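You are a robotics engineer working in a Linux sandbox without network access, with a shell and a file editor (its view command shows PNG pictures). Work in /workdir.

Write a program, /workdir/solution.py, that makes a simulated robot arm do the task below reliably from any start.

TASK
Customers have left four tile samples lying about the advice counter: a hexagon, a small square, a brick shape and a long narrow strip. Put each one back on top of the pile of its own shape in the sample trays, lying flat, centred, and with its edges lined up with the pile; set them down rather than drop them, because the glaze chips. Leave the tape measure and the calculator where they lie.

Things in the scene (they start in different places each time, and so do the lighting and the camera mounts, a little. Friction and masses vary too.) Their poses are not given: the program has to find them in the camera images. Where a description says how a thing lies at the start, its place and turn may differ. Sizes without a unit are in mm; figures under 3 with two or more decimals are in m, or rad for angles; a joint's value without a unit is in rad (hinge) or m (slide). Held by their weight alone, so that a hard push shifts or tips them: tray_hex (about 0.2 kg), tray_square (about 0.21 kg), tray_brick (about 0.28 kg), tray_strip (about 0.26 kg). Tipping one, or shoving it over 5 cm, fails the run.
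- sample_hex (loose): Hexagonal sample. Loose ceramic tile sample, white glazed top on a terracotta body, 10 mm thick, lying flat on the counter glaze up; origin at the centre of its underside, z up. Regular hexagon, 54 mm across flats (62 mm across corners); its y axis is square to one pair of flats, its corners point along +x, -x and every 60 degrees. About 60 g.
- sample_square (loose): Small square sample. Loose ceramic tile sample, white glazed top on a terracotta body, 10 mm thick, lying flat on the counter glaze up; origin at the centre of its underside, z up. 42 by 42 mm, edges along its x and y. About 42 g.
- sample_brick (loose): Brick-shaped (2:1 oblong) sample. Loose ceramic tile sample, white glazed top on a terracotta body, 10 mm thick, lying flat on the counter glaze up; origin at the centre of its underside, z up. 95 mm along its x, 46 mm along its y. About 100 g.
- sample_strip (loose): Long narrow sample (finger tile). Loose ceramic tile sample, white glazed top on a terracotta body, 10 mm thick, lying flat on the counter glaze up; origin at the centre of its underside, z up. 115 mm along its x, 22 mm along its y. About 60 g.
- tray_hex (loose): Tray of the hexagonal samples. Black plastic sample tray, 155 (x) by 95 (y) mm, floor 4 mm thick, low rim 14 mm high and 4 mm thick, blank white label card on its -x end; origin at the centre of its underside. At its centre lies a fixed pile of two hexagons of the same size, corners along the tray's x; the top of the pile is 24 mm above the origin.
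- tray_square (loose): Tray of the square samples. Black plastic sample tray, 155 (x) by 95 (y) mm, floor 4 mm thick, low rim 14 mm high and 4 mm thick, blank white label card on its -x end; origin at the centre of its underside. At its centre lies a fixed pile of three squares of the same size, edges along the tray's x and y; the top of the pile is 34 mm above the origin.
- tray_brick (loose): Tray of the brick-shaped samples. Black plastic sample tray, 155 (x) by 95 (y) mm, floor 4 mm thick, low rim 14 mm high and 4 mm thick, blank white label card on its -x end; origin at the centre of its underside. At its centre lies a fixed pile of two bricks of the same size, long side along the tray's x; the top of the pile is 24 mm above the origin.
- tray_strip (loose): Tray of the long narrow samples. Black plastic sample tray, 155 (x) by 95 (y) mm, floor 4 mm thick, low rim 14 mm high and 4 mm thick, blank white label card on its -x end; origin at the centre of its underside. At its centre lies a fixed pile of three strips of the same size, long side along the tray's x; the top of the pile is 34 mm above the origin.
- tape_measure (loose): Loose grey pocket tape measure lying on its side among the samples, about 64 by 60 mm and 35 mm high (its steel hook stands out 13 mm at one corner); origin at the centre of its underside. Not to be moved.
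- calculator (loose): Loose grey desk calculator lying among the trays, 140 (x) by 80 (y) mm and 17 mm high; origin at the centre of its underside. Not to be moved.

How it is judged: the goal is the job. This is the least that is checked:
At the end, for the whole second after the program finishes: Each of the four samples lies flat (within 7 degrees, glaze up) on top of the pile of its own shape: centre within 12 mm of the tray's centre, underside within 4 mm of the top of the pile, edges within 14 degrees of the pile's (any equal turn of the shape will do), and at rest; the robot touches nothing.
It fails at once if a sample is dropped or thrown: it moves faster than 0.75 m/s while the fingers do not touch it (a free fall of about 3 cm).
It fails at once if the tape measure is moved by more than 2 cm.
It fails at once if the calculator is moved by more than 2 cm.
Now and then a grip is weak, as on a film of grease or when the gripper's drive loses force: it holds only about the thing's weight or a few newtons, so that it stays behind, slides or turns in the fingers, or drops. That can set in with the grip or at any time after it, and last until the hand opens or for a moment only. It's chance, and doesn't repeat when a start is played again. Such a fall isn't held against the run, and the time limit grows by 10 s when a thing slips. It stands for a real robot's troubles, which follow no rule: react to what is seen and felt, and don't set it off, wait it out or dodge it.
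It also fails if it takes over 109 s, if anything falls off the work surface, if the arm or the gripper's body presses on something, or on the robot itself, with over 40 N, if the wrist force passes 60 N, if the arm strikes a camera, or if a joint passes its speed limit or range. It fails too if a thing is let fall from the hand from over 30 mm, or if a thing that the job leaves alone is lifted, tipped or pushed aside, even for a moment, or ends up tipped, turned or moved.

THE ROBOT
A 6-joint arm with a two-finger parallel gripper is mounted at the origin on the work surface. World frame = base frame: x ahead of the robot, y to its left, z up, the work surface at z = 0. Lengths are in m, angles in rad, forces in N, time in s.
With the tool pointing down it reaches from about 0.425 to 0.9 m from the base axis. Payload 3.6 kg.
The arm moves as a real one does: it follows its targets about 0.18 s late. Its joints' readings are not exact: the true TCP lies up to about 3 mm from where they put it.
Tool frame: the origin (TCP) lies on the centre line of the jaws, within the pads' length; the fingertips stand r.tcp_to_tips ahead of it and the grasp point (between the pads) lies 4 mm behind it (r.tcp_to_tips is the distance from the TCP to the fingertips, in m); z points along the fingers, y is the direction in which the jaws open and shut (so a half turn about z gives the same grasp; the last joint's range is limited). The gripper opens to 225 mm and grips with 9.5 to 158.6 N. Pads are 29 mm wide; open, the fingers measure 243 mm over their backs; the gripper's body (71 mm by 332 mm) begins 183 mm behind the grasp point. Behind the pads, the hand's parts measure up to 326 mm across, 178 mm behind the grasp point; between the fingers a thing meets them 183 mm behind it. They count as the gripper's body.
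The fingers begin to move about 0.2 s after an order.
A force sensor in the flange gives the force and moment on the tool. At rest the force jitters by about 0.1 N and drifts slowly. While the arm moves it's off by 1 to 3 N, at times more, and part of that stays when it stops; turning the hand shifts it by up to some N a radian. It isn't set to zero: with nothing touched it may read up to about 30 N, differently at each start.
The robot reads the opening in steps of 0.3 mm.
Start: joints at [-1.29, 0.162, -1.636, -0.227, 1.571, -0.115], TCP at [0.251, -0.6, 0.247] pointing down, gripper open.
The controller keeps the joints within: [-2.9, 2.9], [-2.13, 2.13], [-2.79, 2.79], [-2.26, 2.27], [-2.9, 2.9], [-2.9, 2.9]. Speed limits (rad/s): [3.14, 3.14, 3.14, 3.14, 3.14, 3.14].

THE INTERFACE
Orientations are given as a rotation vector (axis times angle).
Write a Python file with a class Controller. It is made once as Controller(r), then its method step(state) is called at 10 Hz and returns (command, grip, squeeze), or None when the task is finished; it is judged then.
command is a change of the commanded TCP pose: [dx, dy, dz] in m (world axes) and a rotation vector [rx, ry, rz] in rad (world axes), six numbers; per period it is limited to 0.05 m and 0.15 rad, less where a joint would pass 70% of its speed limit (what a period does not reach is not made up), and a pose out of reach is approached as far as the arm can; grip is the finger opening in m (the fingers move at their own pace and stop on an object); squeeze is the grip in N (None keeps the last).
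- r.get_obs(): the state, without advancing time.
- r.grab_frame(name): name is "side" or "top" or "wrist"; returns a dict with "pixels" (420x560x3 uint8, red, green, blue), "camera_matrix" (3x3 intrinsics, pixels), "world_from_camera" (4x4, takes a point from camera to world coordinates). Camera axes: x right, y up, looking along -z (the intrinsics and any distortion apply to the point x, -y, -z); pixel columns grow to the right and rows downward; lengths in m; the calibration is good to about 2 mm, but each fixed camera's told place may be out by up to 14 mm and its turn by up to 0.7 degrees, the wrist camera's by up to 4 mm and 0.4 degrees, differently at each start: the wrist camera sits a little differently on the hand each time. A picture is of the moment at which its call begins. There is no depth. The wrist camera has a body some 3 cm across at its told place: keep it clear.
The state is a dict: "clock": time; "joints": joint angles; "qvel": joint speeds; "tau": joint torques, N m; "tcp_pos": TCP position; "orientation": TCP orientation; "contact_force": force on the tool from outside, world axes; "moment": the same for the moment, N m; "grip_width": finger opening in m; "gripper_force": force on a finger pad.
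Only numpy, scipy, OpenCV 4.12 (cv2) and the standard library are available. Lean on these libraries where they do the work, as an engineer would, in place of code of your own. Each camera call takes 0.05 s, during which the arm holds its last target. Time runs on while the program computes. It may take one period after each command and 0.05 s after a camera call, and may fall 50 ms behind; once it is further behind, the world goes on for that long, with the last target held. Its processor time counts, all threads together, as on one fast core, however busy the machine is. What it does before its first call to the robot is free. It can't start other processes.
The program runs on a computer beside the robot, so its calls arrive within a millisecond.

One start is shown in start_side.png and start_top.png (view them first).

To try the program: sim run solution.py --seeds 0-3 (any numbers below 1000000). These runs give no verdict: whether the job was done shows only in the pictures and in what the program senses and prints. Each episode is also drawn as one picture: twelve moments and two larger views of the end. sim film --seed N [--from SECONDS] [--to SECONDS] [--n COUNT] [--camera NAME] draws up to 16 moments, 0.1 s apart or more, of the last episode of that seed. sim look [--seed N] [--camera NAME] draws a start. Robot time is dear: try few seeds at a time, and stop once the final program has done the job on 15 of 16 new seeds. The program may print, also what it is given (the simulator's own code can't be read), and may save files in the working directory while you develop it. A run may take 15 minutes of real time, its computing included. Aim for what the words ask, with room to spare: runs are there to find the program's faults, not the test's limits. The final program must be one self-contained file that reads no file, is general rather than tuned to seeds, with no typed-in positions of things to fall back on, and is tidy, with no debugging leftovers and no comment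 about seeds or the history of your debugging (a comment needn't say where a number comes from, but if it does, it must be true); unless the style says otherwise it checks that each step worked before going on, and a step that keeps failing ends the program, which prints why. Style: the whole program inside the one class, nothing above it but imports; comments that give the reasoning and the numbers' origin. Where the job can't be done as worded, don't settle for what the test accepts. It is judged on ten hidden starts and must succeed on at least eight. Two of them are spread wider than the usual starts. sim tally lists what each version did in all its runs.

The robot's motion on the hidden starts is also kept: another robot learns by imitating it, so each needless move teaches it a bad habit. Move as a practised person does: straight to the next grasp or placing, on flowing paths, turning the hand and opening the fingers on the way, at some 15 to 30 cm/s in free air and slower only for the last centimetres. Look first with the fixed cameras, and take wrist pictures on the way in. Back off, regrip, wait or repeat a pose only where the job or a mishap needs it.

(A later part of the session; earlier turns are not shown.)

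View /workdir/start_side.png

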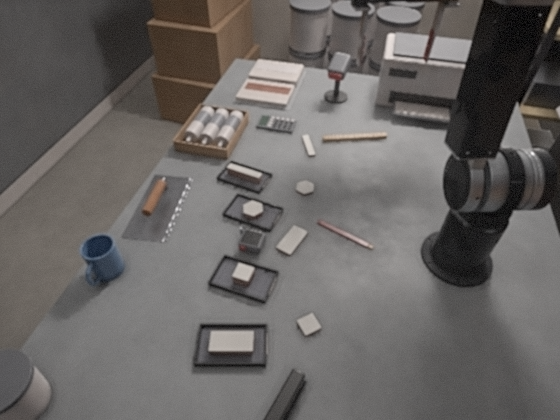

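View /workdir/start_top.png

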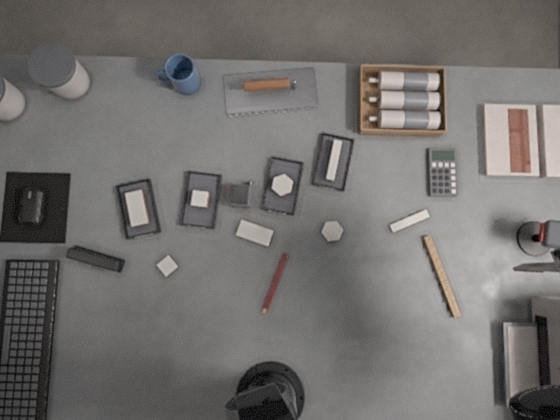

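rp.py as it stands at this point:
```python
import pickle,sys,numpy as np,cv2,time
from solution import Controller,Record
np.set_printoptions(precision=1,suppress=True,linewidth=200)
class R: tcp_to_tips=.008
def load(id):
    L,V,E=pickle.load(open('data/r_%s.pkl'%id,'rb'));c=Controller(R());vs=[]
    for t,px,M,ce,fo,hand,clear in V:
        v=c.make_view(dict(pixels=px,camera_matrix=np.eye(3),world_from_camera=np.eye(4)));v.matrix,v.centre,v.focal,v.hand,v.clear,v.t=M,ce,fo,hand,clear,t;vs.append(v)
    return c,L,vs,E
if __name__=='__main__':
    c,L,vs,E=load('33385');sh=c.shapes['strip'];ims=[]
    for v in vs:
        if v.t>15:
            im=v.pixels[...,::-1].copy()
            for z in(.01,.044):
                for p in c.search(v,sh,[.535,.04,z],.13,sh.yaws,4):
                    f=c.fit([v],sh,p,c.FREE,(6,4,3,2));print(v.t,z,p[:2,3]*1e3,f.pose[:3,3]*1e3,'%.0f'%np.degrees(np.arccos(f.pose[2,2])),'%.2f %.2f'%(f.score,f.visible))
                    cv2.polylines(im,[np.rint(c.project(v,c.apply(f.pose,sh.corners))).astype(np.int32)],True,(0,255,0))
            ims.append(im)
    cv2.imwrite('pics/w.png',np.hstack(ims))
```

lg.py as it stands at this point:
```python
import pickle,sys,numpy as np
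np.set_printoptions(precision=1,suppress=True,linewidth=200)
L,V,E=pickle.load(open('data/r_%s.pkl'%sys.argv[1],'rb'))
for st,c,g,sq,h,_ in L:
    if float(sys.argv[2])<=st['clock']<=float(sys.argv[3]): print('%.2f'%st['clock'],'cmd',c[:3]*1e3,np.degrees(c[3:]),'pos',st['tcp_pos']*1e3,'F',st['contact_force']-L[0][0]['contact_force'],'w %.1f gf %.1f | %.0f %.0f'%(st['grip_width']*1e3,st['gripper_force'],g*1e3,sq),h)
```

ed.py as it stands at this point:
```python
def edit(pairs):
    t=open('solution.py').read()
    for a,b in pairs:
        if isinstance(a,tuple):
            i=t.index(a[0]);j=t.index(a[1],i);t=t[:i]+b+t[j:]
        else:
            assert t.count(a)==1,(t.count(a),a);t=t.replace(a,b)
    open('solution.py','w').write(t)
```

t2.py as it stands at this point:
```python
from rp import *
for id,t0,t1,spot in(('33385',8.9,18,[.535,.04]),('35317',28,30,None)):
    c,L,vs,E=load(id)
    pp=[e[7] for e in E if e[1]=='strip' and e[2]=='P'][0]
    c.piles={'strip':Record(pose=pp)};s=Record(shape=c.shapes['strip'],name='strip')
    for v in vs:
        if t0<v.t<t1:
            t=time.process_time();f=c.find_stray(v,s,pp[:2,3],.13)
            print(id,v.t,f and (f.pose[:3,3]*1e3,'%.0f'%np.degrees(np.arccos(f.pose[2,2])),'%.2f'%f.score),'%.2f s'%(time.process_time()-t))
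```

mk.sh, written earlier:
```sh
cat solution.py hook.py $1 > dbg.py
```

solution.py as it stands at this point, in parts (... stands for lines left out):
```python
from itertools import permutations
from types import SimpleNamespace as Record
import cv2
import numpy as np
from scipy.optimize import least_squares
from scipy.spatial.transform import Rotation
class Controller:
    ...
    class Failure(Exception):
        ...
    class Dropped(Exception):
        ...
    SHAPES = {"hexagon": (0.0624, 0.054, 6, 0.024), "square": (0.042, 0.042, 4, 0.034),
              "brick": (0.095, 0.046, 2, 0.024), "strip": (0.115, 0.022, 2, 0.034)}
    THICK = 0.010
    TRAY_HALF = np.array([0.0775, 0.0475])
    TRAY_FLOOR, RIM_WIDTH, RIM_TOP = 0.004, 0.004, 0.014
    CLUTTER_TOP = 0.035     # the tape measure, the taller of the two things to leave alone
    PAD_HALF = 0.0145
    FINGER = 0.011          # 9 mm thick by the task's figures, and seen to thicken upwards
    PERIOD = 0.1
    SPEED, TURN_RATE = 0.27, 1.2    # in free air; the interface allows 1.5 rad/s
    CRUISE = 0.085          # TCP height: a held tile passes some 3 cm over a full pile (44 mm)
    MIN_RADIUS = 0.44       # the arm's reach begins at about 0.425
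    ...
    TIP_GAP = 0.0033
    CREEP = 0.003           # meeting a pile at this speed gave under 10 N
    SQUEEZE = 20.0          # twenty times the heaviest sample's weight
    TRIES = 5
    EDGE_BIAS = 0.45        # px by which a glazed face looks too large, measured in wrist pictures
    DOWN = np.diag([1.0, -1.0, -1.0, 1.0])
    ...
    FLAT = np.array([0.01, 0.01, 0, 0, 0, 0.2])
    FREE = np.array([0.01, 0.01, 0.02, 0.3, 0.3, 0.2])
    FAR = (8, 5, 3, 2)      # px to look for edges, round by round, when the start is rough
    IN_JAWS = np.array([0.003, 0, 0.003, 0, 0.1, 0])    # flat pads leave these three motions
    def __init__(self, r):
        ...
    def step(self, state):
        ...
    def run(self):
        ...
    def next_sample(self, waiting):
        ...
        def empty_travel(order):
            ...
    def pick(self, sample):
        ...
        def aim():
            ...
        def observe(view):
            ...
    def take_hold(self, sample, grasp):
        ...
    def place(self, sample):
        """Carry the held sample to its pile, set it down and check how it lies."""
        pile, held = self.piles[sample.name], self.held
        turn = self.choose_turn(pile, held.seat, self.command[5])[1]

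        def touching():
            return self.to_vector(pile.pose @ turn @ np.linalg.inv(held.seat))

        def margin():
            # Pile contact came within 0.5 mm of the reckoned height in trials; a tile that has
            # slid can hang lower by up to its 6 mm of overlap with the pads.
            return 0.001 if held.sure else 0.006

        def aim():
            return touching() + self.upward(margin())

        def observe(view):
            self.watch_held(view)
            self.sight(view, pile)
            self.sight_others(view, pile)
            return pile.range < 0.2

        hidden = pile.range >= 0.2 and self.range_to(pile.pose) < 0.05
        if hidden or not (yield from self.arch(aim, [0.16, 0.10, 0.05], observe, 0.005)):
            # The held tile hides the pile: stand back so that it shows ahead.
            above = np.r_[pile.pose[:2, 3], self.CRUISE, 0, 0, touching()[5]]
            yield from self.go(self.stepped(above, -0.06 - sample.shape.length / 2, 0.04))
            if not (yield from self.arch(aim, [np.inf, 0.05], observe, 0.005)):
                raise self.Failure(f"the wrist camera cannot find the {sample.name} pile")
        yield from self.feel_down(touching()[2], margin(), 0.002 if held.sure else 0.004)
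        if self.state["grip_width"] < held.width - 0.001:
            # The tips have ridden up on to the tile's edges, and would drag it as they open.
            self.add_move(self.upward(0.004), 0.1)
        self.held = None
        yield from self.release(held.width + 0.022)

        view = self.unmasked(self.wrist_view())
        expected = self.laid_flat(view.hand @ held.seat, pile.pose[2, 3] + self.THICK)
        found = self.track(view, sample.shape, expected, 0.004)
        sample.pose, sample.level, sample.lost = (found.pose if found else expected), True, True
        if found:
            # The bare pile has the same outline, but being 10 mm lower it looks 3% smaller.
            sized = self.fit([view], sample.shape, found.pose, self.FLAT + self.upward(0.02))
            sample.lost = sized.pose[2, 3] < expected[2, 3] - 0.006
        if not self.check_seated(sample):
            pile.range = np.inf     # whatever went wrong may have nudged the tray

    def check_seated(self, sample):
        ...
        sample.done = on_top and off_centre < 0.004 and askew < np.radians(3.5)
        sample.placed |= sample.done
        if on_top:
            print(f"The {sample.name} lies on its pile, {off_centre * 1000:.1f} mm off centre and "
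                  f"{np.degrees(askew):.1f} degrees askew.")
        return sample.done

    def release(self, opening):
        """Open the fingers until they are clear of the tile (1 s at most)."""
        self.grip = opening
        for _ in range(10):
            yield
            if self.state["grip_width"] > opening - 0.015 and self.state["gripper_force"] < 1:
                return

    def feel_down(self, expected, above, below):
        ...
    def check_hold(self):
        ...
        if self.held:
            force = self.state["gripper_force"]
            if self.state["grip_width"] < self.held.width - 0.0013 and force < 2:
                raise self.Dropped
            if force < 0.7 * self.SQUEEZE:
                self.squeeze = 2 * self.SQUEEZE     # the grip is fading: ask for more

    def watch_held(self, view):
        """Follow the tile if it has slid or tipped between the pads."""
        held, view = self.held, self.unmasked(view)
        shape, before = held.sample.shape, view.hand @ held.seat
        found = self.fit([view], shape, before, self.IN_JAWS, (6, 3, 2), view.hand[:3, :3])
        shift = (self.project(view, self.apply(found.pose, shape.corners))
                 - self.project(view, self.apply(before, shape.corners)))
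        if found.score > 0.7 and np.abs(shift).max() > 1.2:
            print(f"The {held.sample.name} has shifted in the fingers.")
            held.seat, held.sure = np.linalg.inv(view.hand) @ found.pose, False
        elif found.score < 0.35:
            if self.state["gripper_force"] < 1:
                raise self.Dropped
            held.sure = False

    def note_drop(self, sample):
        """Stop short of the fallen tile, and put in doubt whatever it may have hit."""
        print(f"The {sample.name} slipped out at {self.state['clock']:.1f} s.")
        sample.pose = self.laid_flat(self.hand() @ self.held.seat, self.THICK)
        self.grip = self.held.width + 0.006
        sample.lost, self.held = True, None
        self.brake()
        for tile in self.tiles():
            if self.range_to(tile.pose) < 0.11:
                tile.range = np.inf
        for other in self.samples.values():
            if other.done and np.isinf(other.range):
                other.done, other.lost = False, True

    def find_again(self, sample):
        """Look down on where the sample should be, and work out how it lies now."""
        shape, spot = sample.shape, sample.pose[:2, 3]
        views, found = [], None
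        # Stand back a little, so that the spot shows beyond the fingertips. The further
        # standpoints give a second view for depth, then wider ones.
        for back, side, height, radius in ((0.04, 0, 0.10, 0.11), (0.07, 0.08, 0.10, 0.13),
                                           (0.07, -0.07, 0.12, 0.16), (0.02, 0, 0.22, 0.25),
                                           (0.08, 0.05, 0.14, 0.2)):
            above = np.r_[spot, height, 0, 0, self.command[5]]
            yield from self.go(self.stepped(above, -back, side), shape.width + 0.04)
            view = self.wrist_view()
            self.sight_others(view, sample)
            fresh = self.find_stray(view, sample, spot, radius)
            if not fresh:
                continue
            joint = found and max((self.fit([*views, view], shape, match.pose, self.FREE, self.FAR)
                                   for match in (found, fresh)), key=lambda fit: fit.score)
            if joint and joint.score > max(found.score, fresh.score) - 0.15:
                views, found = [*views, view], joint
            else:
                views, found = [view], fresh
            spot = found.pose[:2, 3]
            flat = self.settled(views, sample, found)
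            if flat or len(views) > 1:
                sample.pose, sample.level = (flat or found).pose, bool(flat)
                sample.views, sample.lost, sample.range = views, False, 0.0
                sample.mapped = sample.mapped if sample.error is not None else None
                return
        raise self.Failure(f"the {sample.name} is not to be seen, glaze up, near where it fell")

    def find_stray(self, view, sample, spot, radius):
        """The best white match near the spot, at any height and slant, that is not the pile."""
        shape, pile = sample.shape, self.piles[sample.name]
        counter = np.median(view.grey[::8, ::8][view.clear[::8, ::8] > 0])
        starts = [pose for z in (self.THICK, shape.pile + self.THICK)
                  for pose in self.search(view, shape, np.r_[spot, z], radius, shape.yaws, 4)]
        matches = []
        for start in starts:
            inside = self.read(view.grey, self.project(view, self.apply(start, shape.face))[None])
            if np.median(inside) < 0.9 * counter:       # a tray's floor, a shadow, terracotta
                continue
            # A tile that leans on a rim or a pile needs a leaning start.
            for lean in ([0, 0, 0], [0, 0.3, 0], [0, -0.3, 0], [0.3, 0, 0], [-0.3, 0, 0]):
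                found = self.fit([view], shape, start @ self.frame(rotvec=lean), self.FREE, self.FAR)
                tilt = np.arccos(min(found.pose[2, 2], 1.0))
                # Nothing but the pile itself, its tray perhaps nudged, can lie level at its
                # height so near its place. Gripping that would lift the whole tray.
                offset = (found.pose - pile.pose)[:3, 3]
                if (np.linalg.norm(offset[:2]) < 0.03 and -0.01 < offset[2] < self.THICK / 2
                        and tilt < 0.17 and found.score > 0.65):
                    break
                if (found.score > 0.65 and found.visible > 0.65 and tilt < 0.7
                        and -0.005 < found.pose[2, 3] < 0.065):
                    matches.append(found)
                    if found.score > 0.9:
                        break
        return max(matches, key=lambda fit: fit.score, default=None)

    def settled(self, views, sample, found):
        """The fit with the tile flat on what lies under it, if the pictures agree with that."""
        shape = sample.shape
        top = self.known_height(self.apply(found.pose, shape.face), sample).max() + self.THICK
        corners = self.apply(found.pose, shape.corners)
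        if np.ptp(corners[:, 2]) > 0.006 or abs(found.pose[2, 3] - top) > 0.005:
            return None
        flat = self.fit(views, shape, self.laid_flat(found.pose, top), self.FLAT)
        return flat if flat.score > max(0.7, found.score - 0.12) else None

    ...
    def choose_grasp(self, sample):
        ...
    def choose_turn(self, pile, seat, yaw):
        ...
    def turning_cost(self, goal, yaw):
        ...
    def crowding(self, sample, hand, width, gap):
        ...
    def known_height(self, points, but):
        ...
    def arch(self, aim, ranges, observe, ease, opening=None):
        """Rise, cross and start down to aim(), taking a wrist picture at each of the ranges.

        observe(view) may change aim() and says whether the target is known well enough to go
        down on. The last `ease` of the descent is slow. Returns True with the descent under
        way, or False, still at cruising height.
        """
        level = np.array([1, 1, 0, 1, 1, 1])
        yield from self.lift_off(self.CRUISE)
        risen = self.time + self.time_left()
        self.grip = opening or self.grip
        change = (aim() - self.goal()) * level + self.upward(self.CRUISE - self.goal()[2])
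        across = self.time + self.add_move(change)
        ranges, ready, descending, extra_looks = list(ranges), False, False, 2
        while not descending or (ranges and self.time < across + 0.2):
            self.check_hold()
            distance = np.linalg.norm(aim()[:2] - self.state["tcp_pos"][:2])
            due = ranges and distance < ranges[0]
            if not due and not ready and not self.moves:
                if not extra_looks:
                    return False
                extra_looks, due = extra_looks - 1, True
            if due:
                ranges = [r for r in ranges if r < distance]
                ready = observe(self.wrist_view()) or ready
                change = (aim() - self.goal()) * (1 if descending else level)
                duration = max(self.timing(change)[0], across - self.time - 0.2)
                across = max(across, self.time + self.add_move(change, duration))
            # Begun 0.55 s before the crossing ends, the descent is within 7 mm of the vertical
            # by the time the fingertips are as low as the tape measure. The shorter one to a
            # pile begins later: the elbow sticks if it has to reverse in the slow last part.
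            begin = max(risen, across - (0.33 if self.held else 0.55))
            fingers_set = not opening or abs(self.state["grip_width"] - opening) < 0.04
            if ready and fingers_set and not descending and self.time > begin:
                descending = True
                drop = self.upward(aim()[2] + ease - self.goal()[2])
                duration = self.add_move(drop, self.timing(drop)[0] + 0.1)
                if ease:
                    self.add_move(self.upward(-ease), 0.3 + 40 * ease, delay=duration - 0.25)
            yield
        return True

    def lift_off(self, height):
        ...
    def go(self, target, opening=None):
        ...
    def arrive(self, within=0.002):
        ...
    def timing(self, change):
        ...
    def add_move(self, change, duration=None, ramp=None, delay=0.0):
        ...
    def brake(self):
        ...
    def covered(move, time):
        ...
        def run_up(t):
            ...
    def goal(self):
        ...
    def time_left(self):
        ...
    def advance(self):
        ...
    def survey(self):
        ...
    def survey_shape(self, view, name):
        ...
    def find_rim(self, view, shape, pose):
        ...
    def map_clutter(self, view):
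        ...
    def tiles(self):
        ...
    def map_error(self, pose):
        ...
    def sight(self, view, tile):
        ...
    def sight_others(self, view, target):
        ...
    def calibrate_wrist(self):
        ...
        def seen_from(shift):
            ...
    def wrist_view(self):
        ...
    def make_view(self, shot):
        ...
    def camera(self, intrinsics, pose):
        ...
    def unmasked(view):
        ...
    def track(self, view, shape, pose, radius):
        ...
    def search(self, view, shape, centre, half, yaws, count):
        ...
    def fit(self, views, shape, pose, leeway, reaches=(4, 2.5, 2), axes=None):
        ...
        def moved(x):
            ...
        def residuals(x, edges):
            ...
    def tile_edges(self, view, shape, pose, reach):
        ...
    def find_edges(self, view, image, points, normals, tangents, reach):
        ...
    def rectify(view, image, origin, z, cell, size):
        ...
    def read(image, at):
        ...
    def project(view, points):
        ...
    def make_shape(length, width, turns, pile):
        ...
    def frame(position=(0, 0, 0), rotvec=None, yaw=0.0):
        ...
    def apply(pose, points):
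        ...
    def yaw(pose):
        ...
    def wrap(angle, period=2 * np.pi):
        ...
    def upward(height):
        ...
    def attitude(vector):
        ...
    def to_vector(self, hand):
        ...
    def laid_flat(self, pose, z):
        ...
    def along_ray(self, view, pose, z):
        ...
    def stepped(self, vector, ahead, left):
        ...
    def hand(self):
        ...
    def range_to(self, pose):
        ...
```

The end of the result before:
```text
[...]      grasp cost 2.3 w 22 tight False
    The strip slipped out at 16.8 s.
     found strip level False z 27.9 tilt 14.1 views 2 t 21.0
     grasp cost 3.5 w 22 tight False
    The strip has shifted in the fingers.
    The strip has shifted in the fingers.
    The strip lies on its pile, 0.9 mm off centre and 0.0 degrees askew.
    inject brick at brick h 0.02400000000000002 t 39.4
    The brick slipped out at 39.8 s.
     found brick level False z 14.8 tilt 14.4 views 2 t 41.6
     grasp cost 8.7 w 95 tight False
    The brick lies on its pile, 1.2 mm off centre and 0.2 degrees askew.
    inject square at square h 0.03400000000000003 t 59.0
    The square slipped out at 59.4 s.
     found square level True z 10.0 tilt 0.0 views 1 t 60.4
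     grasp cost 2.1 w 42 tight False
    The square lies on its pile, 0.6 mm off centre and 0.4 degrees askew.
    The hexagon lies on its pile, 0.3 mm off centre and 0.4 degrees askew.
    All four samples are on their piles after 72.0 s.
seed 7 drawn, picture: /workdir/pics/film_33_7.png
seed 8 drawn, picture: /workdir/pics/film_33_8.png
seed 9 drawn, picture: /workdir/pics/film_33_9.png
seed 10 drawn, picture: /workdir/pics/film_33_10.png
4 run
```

```bash
cd /workdir; cat > t3.py <<'E'
from rp import *
import glob
Z={}
for f in glob.glob('data/r_*.pkl'):
    id=f[7:-4];c,L,vs,E=load(id)
    for e in E:
        if e[3] and e[4]<.16 and e[2]=='P':
            v=[v for v in vs if v.t==e[0]][-1];sh=c.shapes[e[1]]
            r=c.fit([v],sh,e[7],c.FLAT+c.upward(.02))
            if r.visible>.95: Z.setdefault(e[1],[]).append((r.pose[2,3]-e[7][2,3])*1e3)
    # views taken right after release
    for i,l in enumerate(L[1:],1):
        pass
for k,z in Z.items():print(k,len(z),np.percentile(z,[0,10,50,90,100]))
E
python3 t3.py; python3 an.py 35865 10 17 >/dev/null; python3 lg.py 35865 10.5 16.5 | cut -c1-150
```

View /workdir/pics/w.png

```text
hexagon 28 [-2.3 -1.6 -0.3  1.3  2. ]
square 22 [-3.  -2.6 -0.6  2.2  4.2]
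strip 13 [-2.4 -2.3 -1.1  1.2  1.4]
brick 13 [-3.3 -2.6 -1.5 -0.8 -0.4]
10.59 cmd [759.5 120.1  25.3] [  0.    0.  -17.5] pos [760.1 121.   26.4] F [-0.6  2.4  0.3] w 37.9 gf 0.0 | 12 20 False
10.69 cmd [759.5 120.1  25.3] [  0.    0.  -17.5] pos [759.7 121.   25.8] F [-0.7  2.1  0. ] w 37.9 gf 0.0 | 12 20 False
10.79 cmd [759.5 120.1  25.3] [  0.    0.  -17.5] pos [759.5 121.   25.6] F [-0.8  2.8  0.6] w 29.6 gf 0.0 | 12 20 False
10.89 cmd [759.4 121.   27.2] [  0.    0.  -17.5] pos [759.4 121.   25.5] F [-0.2  2.6  1.3] w 21.6 gf 20.0 | 20 20 True
11.04 cmd [759.4 121.   37.4] [  0.    0.  -17.5] pos [759.3 121.   25.4] F [-0.4  3.8  1. ] w 21.6 gf 20.0 | 20 20 True
11.14 cmd [759.4 121.   55.8] [  0.    0.  -17.5] pos [759.4 120.5  25.4] F [-0.8  3.1  1.5] w 21.6 gf 20.0 | 20 20 True
11.24 cmd [758.7 120.4  74. ] [ -0.   -0.  -17.4] pos [755.7 119.9  26. ] F [-0.6  1.9 -5.8] w 21.6 gf 20.0 | 20 20 True
11.34 cmd [754.4 116.7  83.5] [ -0.   -0.  -16.7] pos [754.1 119.6  37.4] F [-1.1  2.1 -2.9] w 21.6 gf 20.0 | 20 20 True
11.44 cmd [744.2 107.9  85. ] [ -0.  -0. -15.] pos [755.1 119.2  54.5] F [0.6 2.9 1.4] w 21.6 gf 20.0 | 20 20 True
11.54 cmd [728.1  93.9  85. ] [ -0.   -0.  -12.4] pos [753.3 116.9  68.7] F [-1.1  2.8 -2.8] w 21.6 gf 20.0 | 20 20 True
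11.64 cmd [708.3  76.8  85. ] [-0.  -0.  -9.1] pos [751.4 111.   81.6] F [1.4 3.9 2.9] w 21.6 gf 20.0 | 20 20 True
11.74 cmd [687.9  59.1  85. ] [-0.  -0.  -5.8] pos [737.2 100.1  83.5] F [ 0.9  4.9 -1.8] w 21.6 gf 20.0 | 20 20 True
11.84 cmd [667.5  41.4  85. ] [-0.  -0.  -2.5] pos [720.6  85.5  84.2] F [-0.3  3.5  0.2] w 21.6 gf 20.0 | 20 20 True
11.94 cmd [647.1  23.7  85. ] [-0.  -0.   0.9] pos [701.9  68.8  84.6] F [ 0.2  3.4 -0.1] w 21.6 gf 20.0 | 20 20 True
12.04 cmd [626.7   6.1  85. ] [-0.  -0.   4.2] pos [682.1  51.4  84.8] F [-0.9  1.5 -0.4] w 21.6 gf 20.0 | 20 20 True
12.14 cmd [606.3 -11.6  85. ] [-0.  -0.   7.6] pos [661.8  33.7  84.9] F [-1.9  5.1 -1.6] w 21.6 gf 20.0 | 20 20 True
12.29 cmd [585.9 -29.4  85. ] [-0.  -0.  10.9] pos [635.2  10.8  84.9] F [-0.3  3.7 -0.1] w 21.6 gf 20.0 | 20 20 True
12.39 cmd [567.  -45.8  85. ] [-0. -0. 14.] pos [618.6  -3.6  84.9] F [-0.2  5.9 -0.2] w 21.6 gf 20.0 | 20 20 True
12.49 cmd [552.6 -58.4  85. ] [-0.  -0.  16.3] pos [599.9 -20.   85. ] F [-1.2  4.2 -1.2] w 21.6 gf 20.0 | 20 20 True
12.64 cmd [544.3 -65.8  85. ] [-0.  -0.  17.7] pos [575.2 -41.2  85. ] F [-1.5  4.7 -1. ] w 21.6 gf 20.0 | 20 20 True
12.79 cmd [541.5 -68.4  85. ] [-0.  -0.  18.1] pos [558.4 -55.5  84.9] F [-2.5  3.2 -2.6] w 21.6 gf 20.0 | 20 20 True
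12.89 cmd [541.3 -68.6  85. ] [-0.  -0.  18.1] pos [550.4 -62.3  84.8] F [-2.9  2.9 -0.5] w 21.6 gf 20.0 | 20 20 True
12.99 cmd [541.  -68.8  85. ] [ 0.2 -0.6 18.1] pos [545.2 -66.9  84.8] F [-2.5  2.7 -0.1] w 21.6 gf 20.0 | 20 20 True
13.14 cmd [539.9 -69.5  85. ] [ 1.1 -3.2 18.1] pos [542.1 -69.2  84.7] F [-2.1  3.8 -0.7] w 21.6 gf 20.0 | 20 20 True
13.24 cmd [539.1 -69.9  85. ] [ 1.6 -5.  18.1] pos [541.4 -69.5  84.7] F [-0.4  3.6 -0.3] w 21.6 gf 20.0 | 20 20 True
13.34 cmd [539.1 -70.   85. ] [ 1.7 -5.1 18.1] pos [540.7 -70.1  84.5] F [-1.6  3.4 -0.7] w 21.6 gf 20.0 | 20 20 True
13.44 cmd [538.7 -70.1  85. ] [ 1.9 -5.8 18.1] pos [539.9 -70.6  84.4] F [-3.4  3.8 -0.8] w 21.6 gf 20.0 | 20 20 True
13.59 cmd [537.4 -70.5  85. ] [ 2.7 -8.1 18.1] pos [539.  -71.   84.5] F [-1.8  4.  -0.9] w 21.6 gf 20.0 | 20 20 True
13.69 cmd [536.9 -70.7  85. ] [ 3.  -9.1 18.1] pos [538.9 -71.1  84.6] F [-0.4  4.2 -0.5] w 21.6 gf 20.0 | 20 20 True
13.79 cmd [536.9 -70.7  85. ] [ 3.  -9.1 18.1] pos [538.3 -71.4  84.5] F [-1.9  3.6 -0.3] w 21.6 gf 20.0 | 20 20 True
13.89 cmd [535.5 -70.7  85. ] [ 2.9 -8.9 18.1] pos [537.4 -71.6  84.5] F [-2.9  3.3 -0.3] w 21.6 gf 20.0 | 20 20 True
13.99 cmd [526.9 -70.7  85. ] [ 2.7 -8.2 18.1] pos [536.8 -71.7  84.5] F [-2.1  3.8 -0.4] w 21.6 gf 20.0 | 20 20 True
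14.09 cmd [508.2 -70.6  85. ] [ 2.1 -6.5 18.1] pos [535.6 -71.8  84.7] F [-2.1  3.6 -1.8] w 21.6 gf 20.0 | 20 20 True
14.19 cmd [482.9 -70.5  85. ] [ 1.4 -4.3 18.1] pos [532.9 -71.   87.1] F [0.6 4.6 1.4] w 21.6 gf 20.0 | 20 20 True
14.29 cmd [458.4 -70.4  85. ] [ 0.7 -2.1 18.1] pos [519.6 -71.2  86.7] F [-1.3  3.3 -1.2] w 21.6 gf 20.0 | 20 20 True
14.39 cmd [441.8 -70.3  85. ] [ 0.2 -0.7 18.1] pos [500.  -72.1  86.7] F [ 0.2  3.6 -1.2] w 21.6 gf 20.0 | 20 20 True
14.49 cmd [435.1 -70.3  85. ] [ 0.  -0.1 18.1] pos [477.6 -72.9  86.7] F [-2.8  3.5 -1.3] w 21.6 gf 20.0 | 20 20 True
14.59 cmd [434.4 -70.3  85. ] [ 0.  -0.  18.1] pos [458.3 -73.   86.6] F [-2.5  3.1  0.2] w 21.6 gf 20.0 | 20 20 True
14.69 cmd [434.4 -70.3  85. ] [ 0.  -0.  18.1] pos [445.8 -72.9  86.5] F [-2.6  3.2  0. ] w 21.6 gf 20.0 | 20 20 True
14.79 cmd [435.9 -70.2  85. ] [-0.   0.1 18.2] pos [439.3 -72.7  86. ] F [-2.2  3.4 -0.3] w 21.6 gf 20.0 | 20 20 True
14.94 cmd [445.6 -69.7  85. ] [-0.3  0.9 18.3] pos [435.7 -72.   85.1] F [-1.3  3.6  0.1] w 21.6 gf 20.0 | 20 20 True
15.04 cmd [466.  -68.8  85. ] [-0.6  1.9 18.5] pos [434.1 -70.8  84. ] F [-5.1  4.8 -0.8] w 21.6 gf 20.0 | 20 20 True
15.14 cmd [493.  -68.1  85. ] [-0.7  2.2 18.6] pos [438.9 -70.   83.8] F [-4.3  3.7  0.2] w 21.6 gf 20.0 | 20 20 True
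15.24 cmd [518.3 -67.8  85. ] [-0.4  1.3 18.7] pos [453.3 -69.6  84.5] F [-5.6  3.8 -1.2] w 21.6 gf 20.0 | 20 20 True
15.34 cmd [535.1 -67.8  83.7] [ 0.  -0.1 18.7] pos [474.7 -69.1  85.1] F [-3.2  3.8 -2.2] w 21.6 gf 20.0 | 20 20 True
15.44 cmd [542.  -68.   76.8] [ 0.2 -0.7 18.8] pos [496.  -69.1  84. ] F [-0.7  4.5 -2.5] w 21.6 gf 20.0 | 20 20 True
15.59 cmd [543.3 -68.4  66.6] [ 0.2 -0.7 19. ] pos [521.  -69.4  81.8] F [-2.   4.   1.4] w 21.6 gf 20.0 | 20 20 True
15.69 cmd [543.4 -68.6  59.4] [ 0.2 -0.7 19.1] pos [532.  -69.4  78.5] F [-1.9  3.7  1.2] w 21.6 gf 20.0 | 20 20 True
15.79 cmd [543.4 -68.6  56.6] [ 0.2 -0.7 19.1] pos [539.9 -70.3  73.5] F [-2.   3.2 -0.4] w 21.6 gf 20.0 | 20 20 True
15.89 cmd [543.4 -68.6  55. ] [ 0.2 -0.7 19.1] pos [544.3 -70.9  67.9] F [-1.3  3.1 -0. ] w 21.6 gf 20.0 | 20 20 True
15.99 cmd [543.4 -68.6  54.2] [ 0.2 -0.7 19.1] pos [544.5 -70.3  61.8] F [-2.   4.1 -1.1] w 21.6 gf 20.0 | 20 20 True
16.09 cmd [543.4 -68.6  53.9] [ 0.2 -0.7 19.1] pos [544.1 -69.9  57.9] F [-2.2  4.1 -0.6] w 21.6 gf 20.0 | 20 20 True
16.19 cmd [543.4 -68.6  53.6] [ 0.2 -0.7 19.1] pos [543.8 -69.6  55.7] F [-2.3  4.  -0.8] w 21.6 gf 20.0 | 20 20 True
16.29 cmd [543.4 -68.6  53.3] [ 0.2 -0.7 19.1] pos [543.6 -69.4  54.5] F [-2.4  3.7 -0.1] w 21.6 gf 20.0 | 20 20 True
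16.39 cmd [543.4 -68.6  53. ] [ 0.2 -0.7 19.1] pos [543.6 -69.2  53.8] F [-1.8  3.9 -0.2] w 21.6 gf 20.0 | 20 20 True
16.49 cmd [543.4 -68.6  52.7] [ 0.2 -0.7 19.1] pos [543.5 -69.2  53.4] F [-2.2  3.5 -0.4] w 21.6 gf 20.0 | 20 20 True
```

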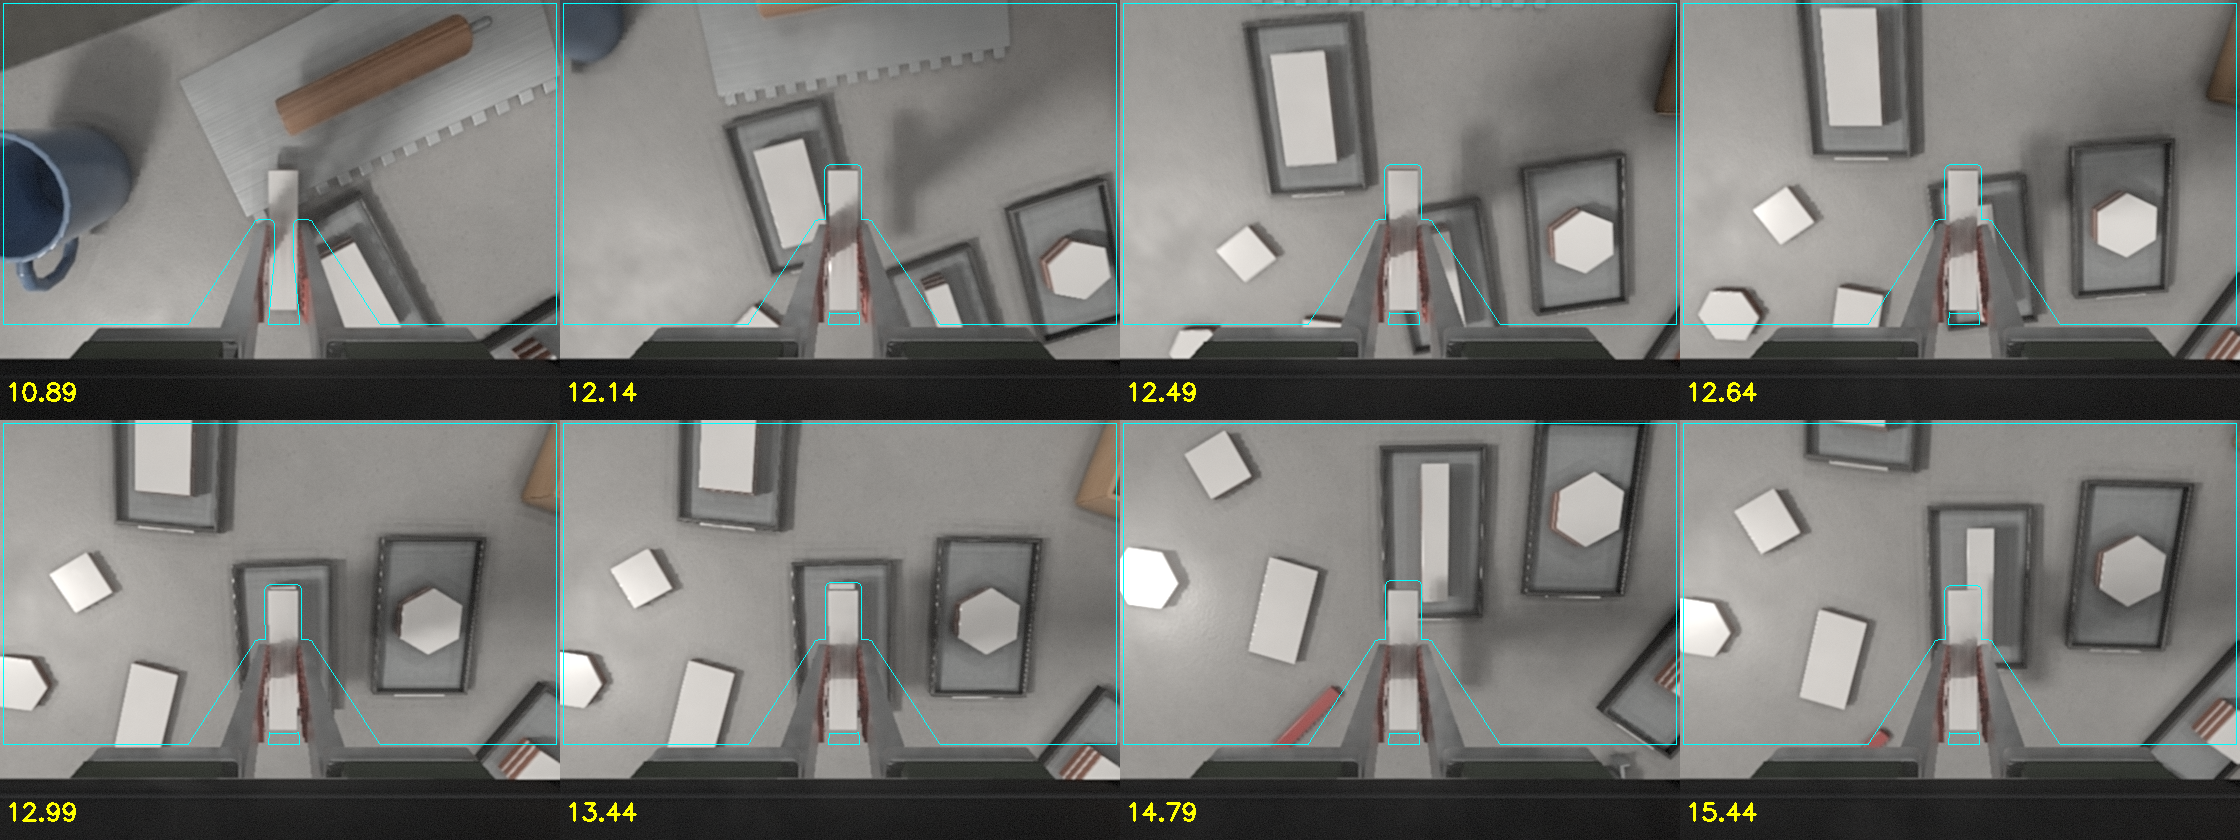

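```bash
cd /workdir; python3 - <<'E'
from ed import edit
edit([
(("""    def watch_held""","""    def note_drop"""),'''    def watch_held(self, view):
        """Follow the tile if it has slid or tipped between the pads."""
        held, view = self.held, self.unmasked(view)
        shape, before = held.sample.shape, view.hand @ held.seat
        # Against another white tile the two outlines cannot be told apart.
        behind = self.along_ray(view, before, 0.03)
        if any(tile is not held.sample and np.linalg.norm((tile.pose - behind)[:2, 3])
               < 0.6 * (tile.shape.length + shape.length) for tile in self.tiles()):
            return
        unmoved = self.fit([view], shape, before, self.IN_JAWS, reaches=())
        found = self.fit([view], shape, before, self.IN_JAWS, (6, 3, 2), view.hand[:3, :3])
        if found.score > max(0.75, unmoved.score + 0.2):
            print(f"The {held.sample.name} has shifted in the fingers.")
            held.seat, held.sure = np.linalg.inv(view.hand) @ found.pose, False
        elif found.score < 0.35:
            if self.state["gripper_force"] < 1:
                raise self.Dropped
            held.sure = False

'''),
(("""        sample.pose, sample.level, sample.lost = (found""","""        if not self.check_seated(sample):
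            pile"""),'''        sample.lost = not found or self.is_bare_pile([view], pile, found.pose)
        sample.pose, sample.level = (found.pose if found else expected), True
'''),
("""    def release(self""",'''    def is_bare_pile(self, views, pile, pose):
        """Whether a match is the pile itself, which must not be gripped: the tray would come too.

        Nothing else can lie level at its height so near its place. Height is told by size, which
        was good to 4 mm in trials; a sample on the pile is 10 mm higher.
        """
        if np.linalg.norm((pose - pile.pose)[:2, 3]) > 0.03 or pose[2, 2] < np.cos(0.2):
            return False
        sized = self.fit(views, pile.shape, self.laid_flat(pose, pose[2, 3]), self.LEVEL)
        return sized.score > 0.6 and -0.007 < (sized.pose - pile.pose)[2, 3] < self.THICK / 2

    def release(self'''),
("""    FREE = np""","""    LEVEL = np.array([0.01, 0.01, 0.02, 0, 0, 0.2])
    FREE = np"""),
(("""                tilt = np.arccos(min""","""    def settled"""),'''                if (found.score < 0.75 or found.visible < 0.65 or found.pose[2, 2] < np.cos(0.6)
                        or not -0.005 < found.pose[2, 3] < 0.065):
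                    continue
                if self.is_bare_pile([view], pile, found.pose):
                    break
                matches.append(found)
                if found.score > 0.9:
                    break
        # A match right on the pile could still be the pile, so one elsewhere comes first.
        return max(matches, default=None, key=lambda fit: fit.score - 0.15 * (
            np.linalg.norm((fit.pose - pile.pose)[:2, 3]) < 0.01))

'''),
("""            if joint and joint.score > max(found.score, fresh.score) - 0.15:
""","""            if (joint and joint.score > max(0.75, fresh.score - 0.15)
                    and not self.is_bare_pile([*views, view], self.piles[sample.name], joint.pose)):
"""),
("""        ranges, ready, descending, extra_looks = list(ranges), False, False, 2
""","""        ranges, ready, descending = list(ranges), False, False
        extra_looks = 0 if self.held else 2     # from right above, a held tile hides the target
"""),
])
E
python3 t2.py; sh mk.sh; sim run dbg.py --seeds 20-25
```

```text
seed 20: stopped at 40.43 s: the force at the wrist passed 60 N (40.43 s, 2.52 s of it while the program computed)
  peaks (forces smoothed over 0.04 s; joint_speed as a share of its limit): {'wrist_N': 61.89, 'joint_speed': 0.31}
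  printed:
    id 37580
    The square lies on its pile, 0.5 mm off centre and 0.6 degrees askew.
    The brick lies on its pile, 0.5 mm off centre and 0.2 degrees askew.
    The fingers did not close on the strip's sides.
    The fingers did not close on the strip's sides.
seed 21: ran (33.28 s, 0.68 s of it while the program computed)
  peaks (forces smoothed over 0.04 s; joint_speed as a share of its limit): {'wrist_N': 5.81, 'joint_speed': 0.26}
  printed:
    id 37481
    The square lies on its pile, 0.5 mm off centre and 0.4 degrees askew.
    The hexagon lies on its pile, 0.3 mm off centre and 0.1 degrees askew.
    The strip lies on its pile, 0.1 mm off centre and 0.3 degrees askew.
    The brick slipped out at 22.7 s.
    The brick lies on its pile, 0.4 mm off centre and 0.0 degrees askew.
    All four samples are on their piles after 32.0 s.
seed 22: ran (27.94 s, 0.44 s of it while the program computed)
  peaks (forces smoothed over 0.04 s; joint_speed as a share of its limit): {'wrist_N': 5.42, 'joint_speed': 0.46}
  printed:
    id 34236
    The brick lies on its pile, 0.9 mm off centre and 0.3 degrees askew.
    The square lies on its pile, 0.1 mm off centre and 0.4 degrees askew.
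    The strip lies on its pile, 0.3 mm off centre and 0.0 degrees askew.
    The hexagon lies on its pile, 0.3 mm off centre and 0.1 degrees askew.
    All four samples are on their piles after 26.6 s.
seed 23: ran (30.92 s, 0.42 s of it while the program computed)
  peaks (forces smoothed over 0.04 s; joint_speed as a share of its limit): {'wrist_N': 6.44, 'joint_speed': 0.36}
  printed:
    id 36480
    The brick lies on its pile, 0.6 mm off centre and 0.0 degrees askew.
    The strip lies on its pile, 2.0 mm off centre and 0.3 degrees askew.
    The square lies on its pile, 0.3 mm off centre and 0.1 degrees askew.
    The hexagon lies on its pile, 0.1 mm off centre and 0.2 degrees askew.
    All four samples are on their piles after 29.6 s.
seed 24: ran (28.83 s, 0.68 s of it while the program computed)
  peaks (forces smoothed over 0.04 s; joint_speed as a share of its limit): {'wrist_N': 5.91, 'joint_speed': 0.44}
  printed:
    id 36147
    The strip lies on its pile, 0.5 mm off centre and 0.0 degrees askew.
    The hexagon lies on its pile, 0.9 mm off centre and 0.2 degrees askew.
    The square lies on its pile, 0.4 mm off centre and 0.1 degrees askew.
    The brick lies on its pile, 0.6 mm off centre and 0.2 degrees askew.
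    All four samples are on their piles after 27.5 s.
seed 25: ran (30.24 s, 0.44 s of it while the program computed)
  peaks (forces smoothed over 0.04 s; joint_speed as a share of its limit): {'wrist_N': 6.77, 'joint_speed': 0.52}
  printed:
    id 34841
    The strip lies on its pile, 0.8 mm off centre and 0.5 degrees askew.
    The hexagon lies on its pile, 0.4 mm off centre and 0.4 degrees askew.
    The brick lies on its pile, 0.7 mm off centre and 0.1 degrees askew.
    The square lies on its pile, 0.4 mm off centre and 0.3 degrees askew.
    All four samples are on their piles after 28.9 s.
seed 20 drawn, picture: /workdir/pics/film_39_20.png
seed 21 drawn, picture: /workdir/pics/film_39_21.png
seed 22 drawn, picture: /workdir/pics/film_39_22.png
seed 23 drawn, picture: /workdir/pics/film_39_23.png
seed 24 drawn, picture: /workdir/pics/film_39_24.png
seed 25 drawn, picture: /workdir/pics/film_39_25.png
6 run
Traceback (most recent call last):
  File "/workdir/t2.py", line 8, in <module>
    t=time.process_time();f=c.find_stray(v,s,pp[:2,3],.13)
                            ~~~~~~~~~~~~^^^^^^^^^^^^^^^^^^
  File "/workdir/solution.py", line 367, in find_stray
    if self.is_bare_pile([view], pile, found.pose):
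       ~~~~~~~~~~~~~~~~~^^^^^^^^^^^^^^^^^^^^^^^^^^
  File "/workdir/solution.py", line 240, in is_bare_pile
    sized = self.fit(views, pile.shape, self.laid_flat(pose, pose[2, 3]), self.LEVEL)
                            ^^^^^^^^^^
AttributeError: 'types.SimpleNamespace' object has no attribute 'shape'
```

View /workdir/pics/film_39_20.png

```bash
cd /workdir; sim film --seed 20 --from 13 --to 25 --n 16 --camera wrist; sim look --seed 20 --camera top; ls -t pics | head -3
```

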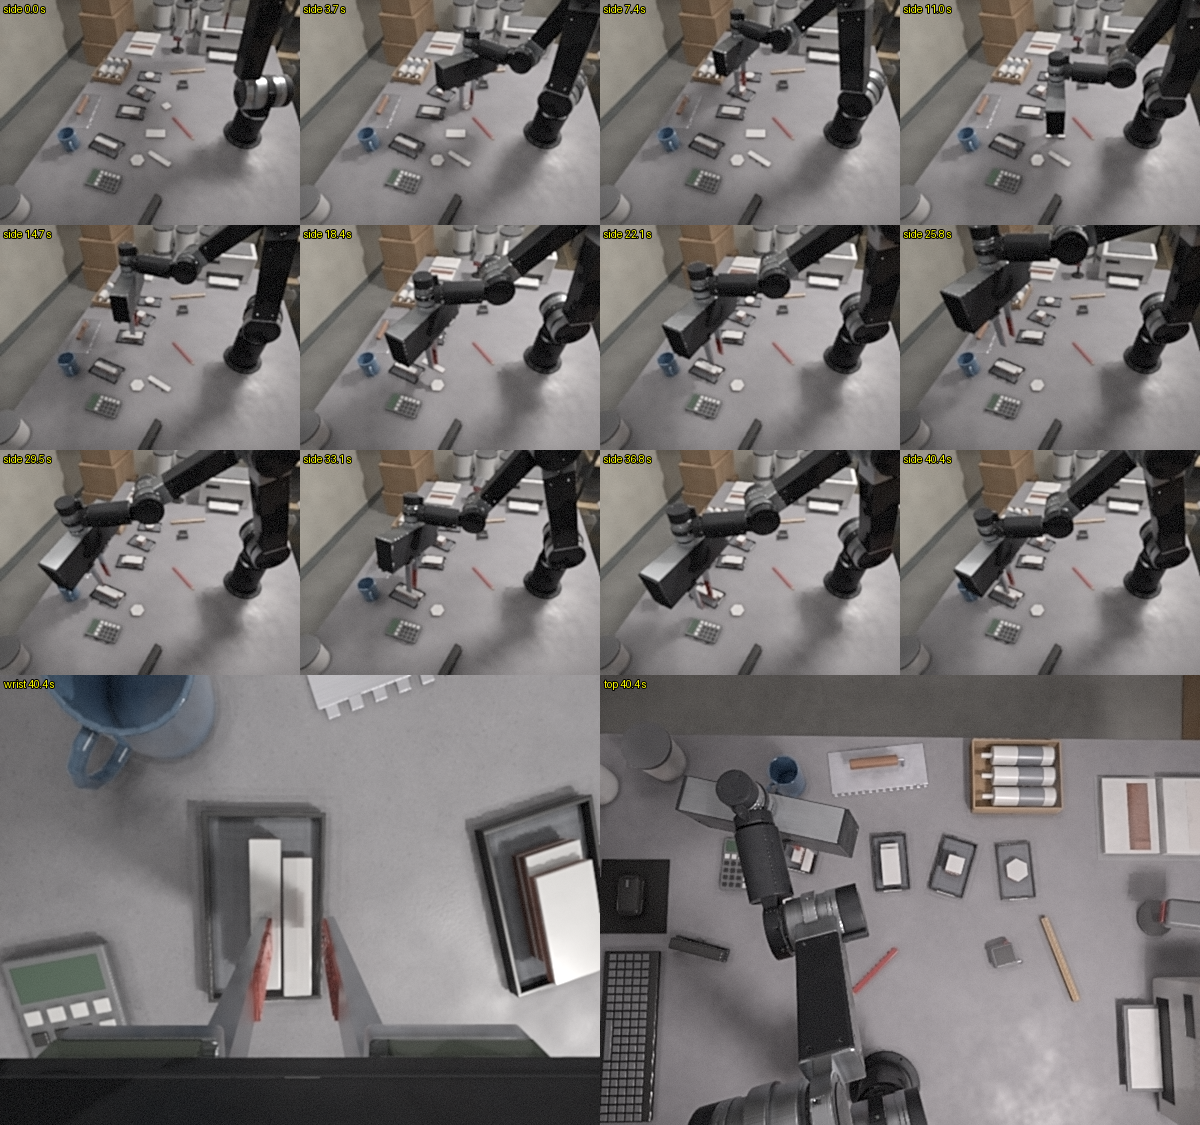

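```text
picture: /workdir/pics/part_2_20.png
picture: /workdir/pics/look_3.png
look_3.png
part_2_20.png
film_39_25.png
```

View /workdir/pics/part_2_20.png

View /workdir/pics/look_3.png

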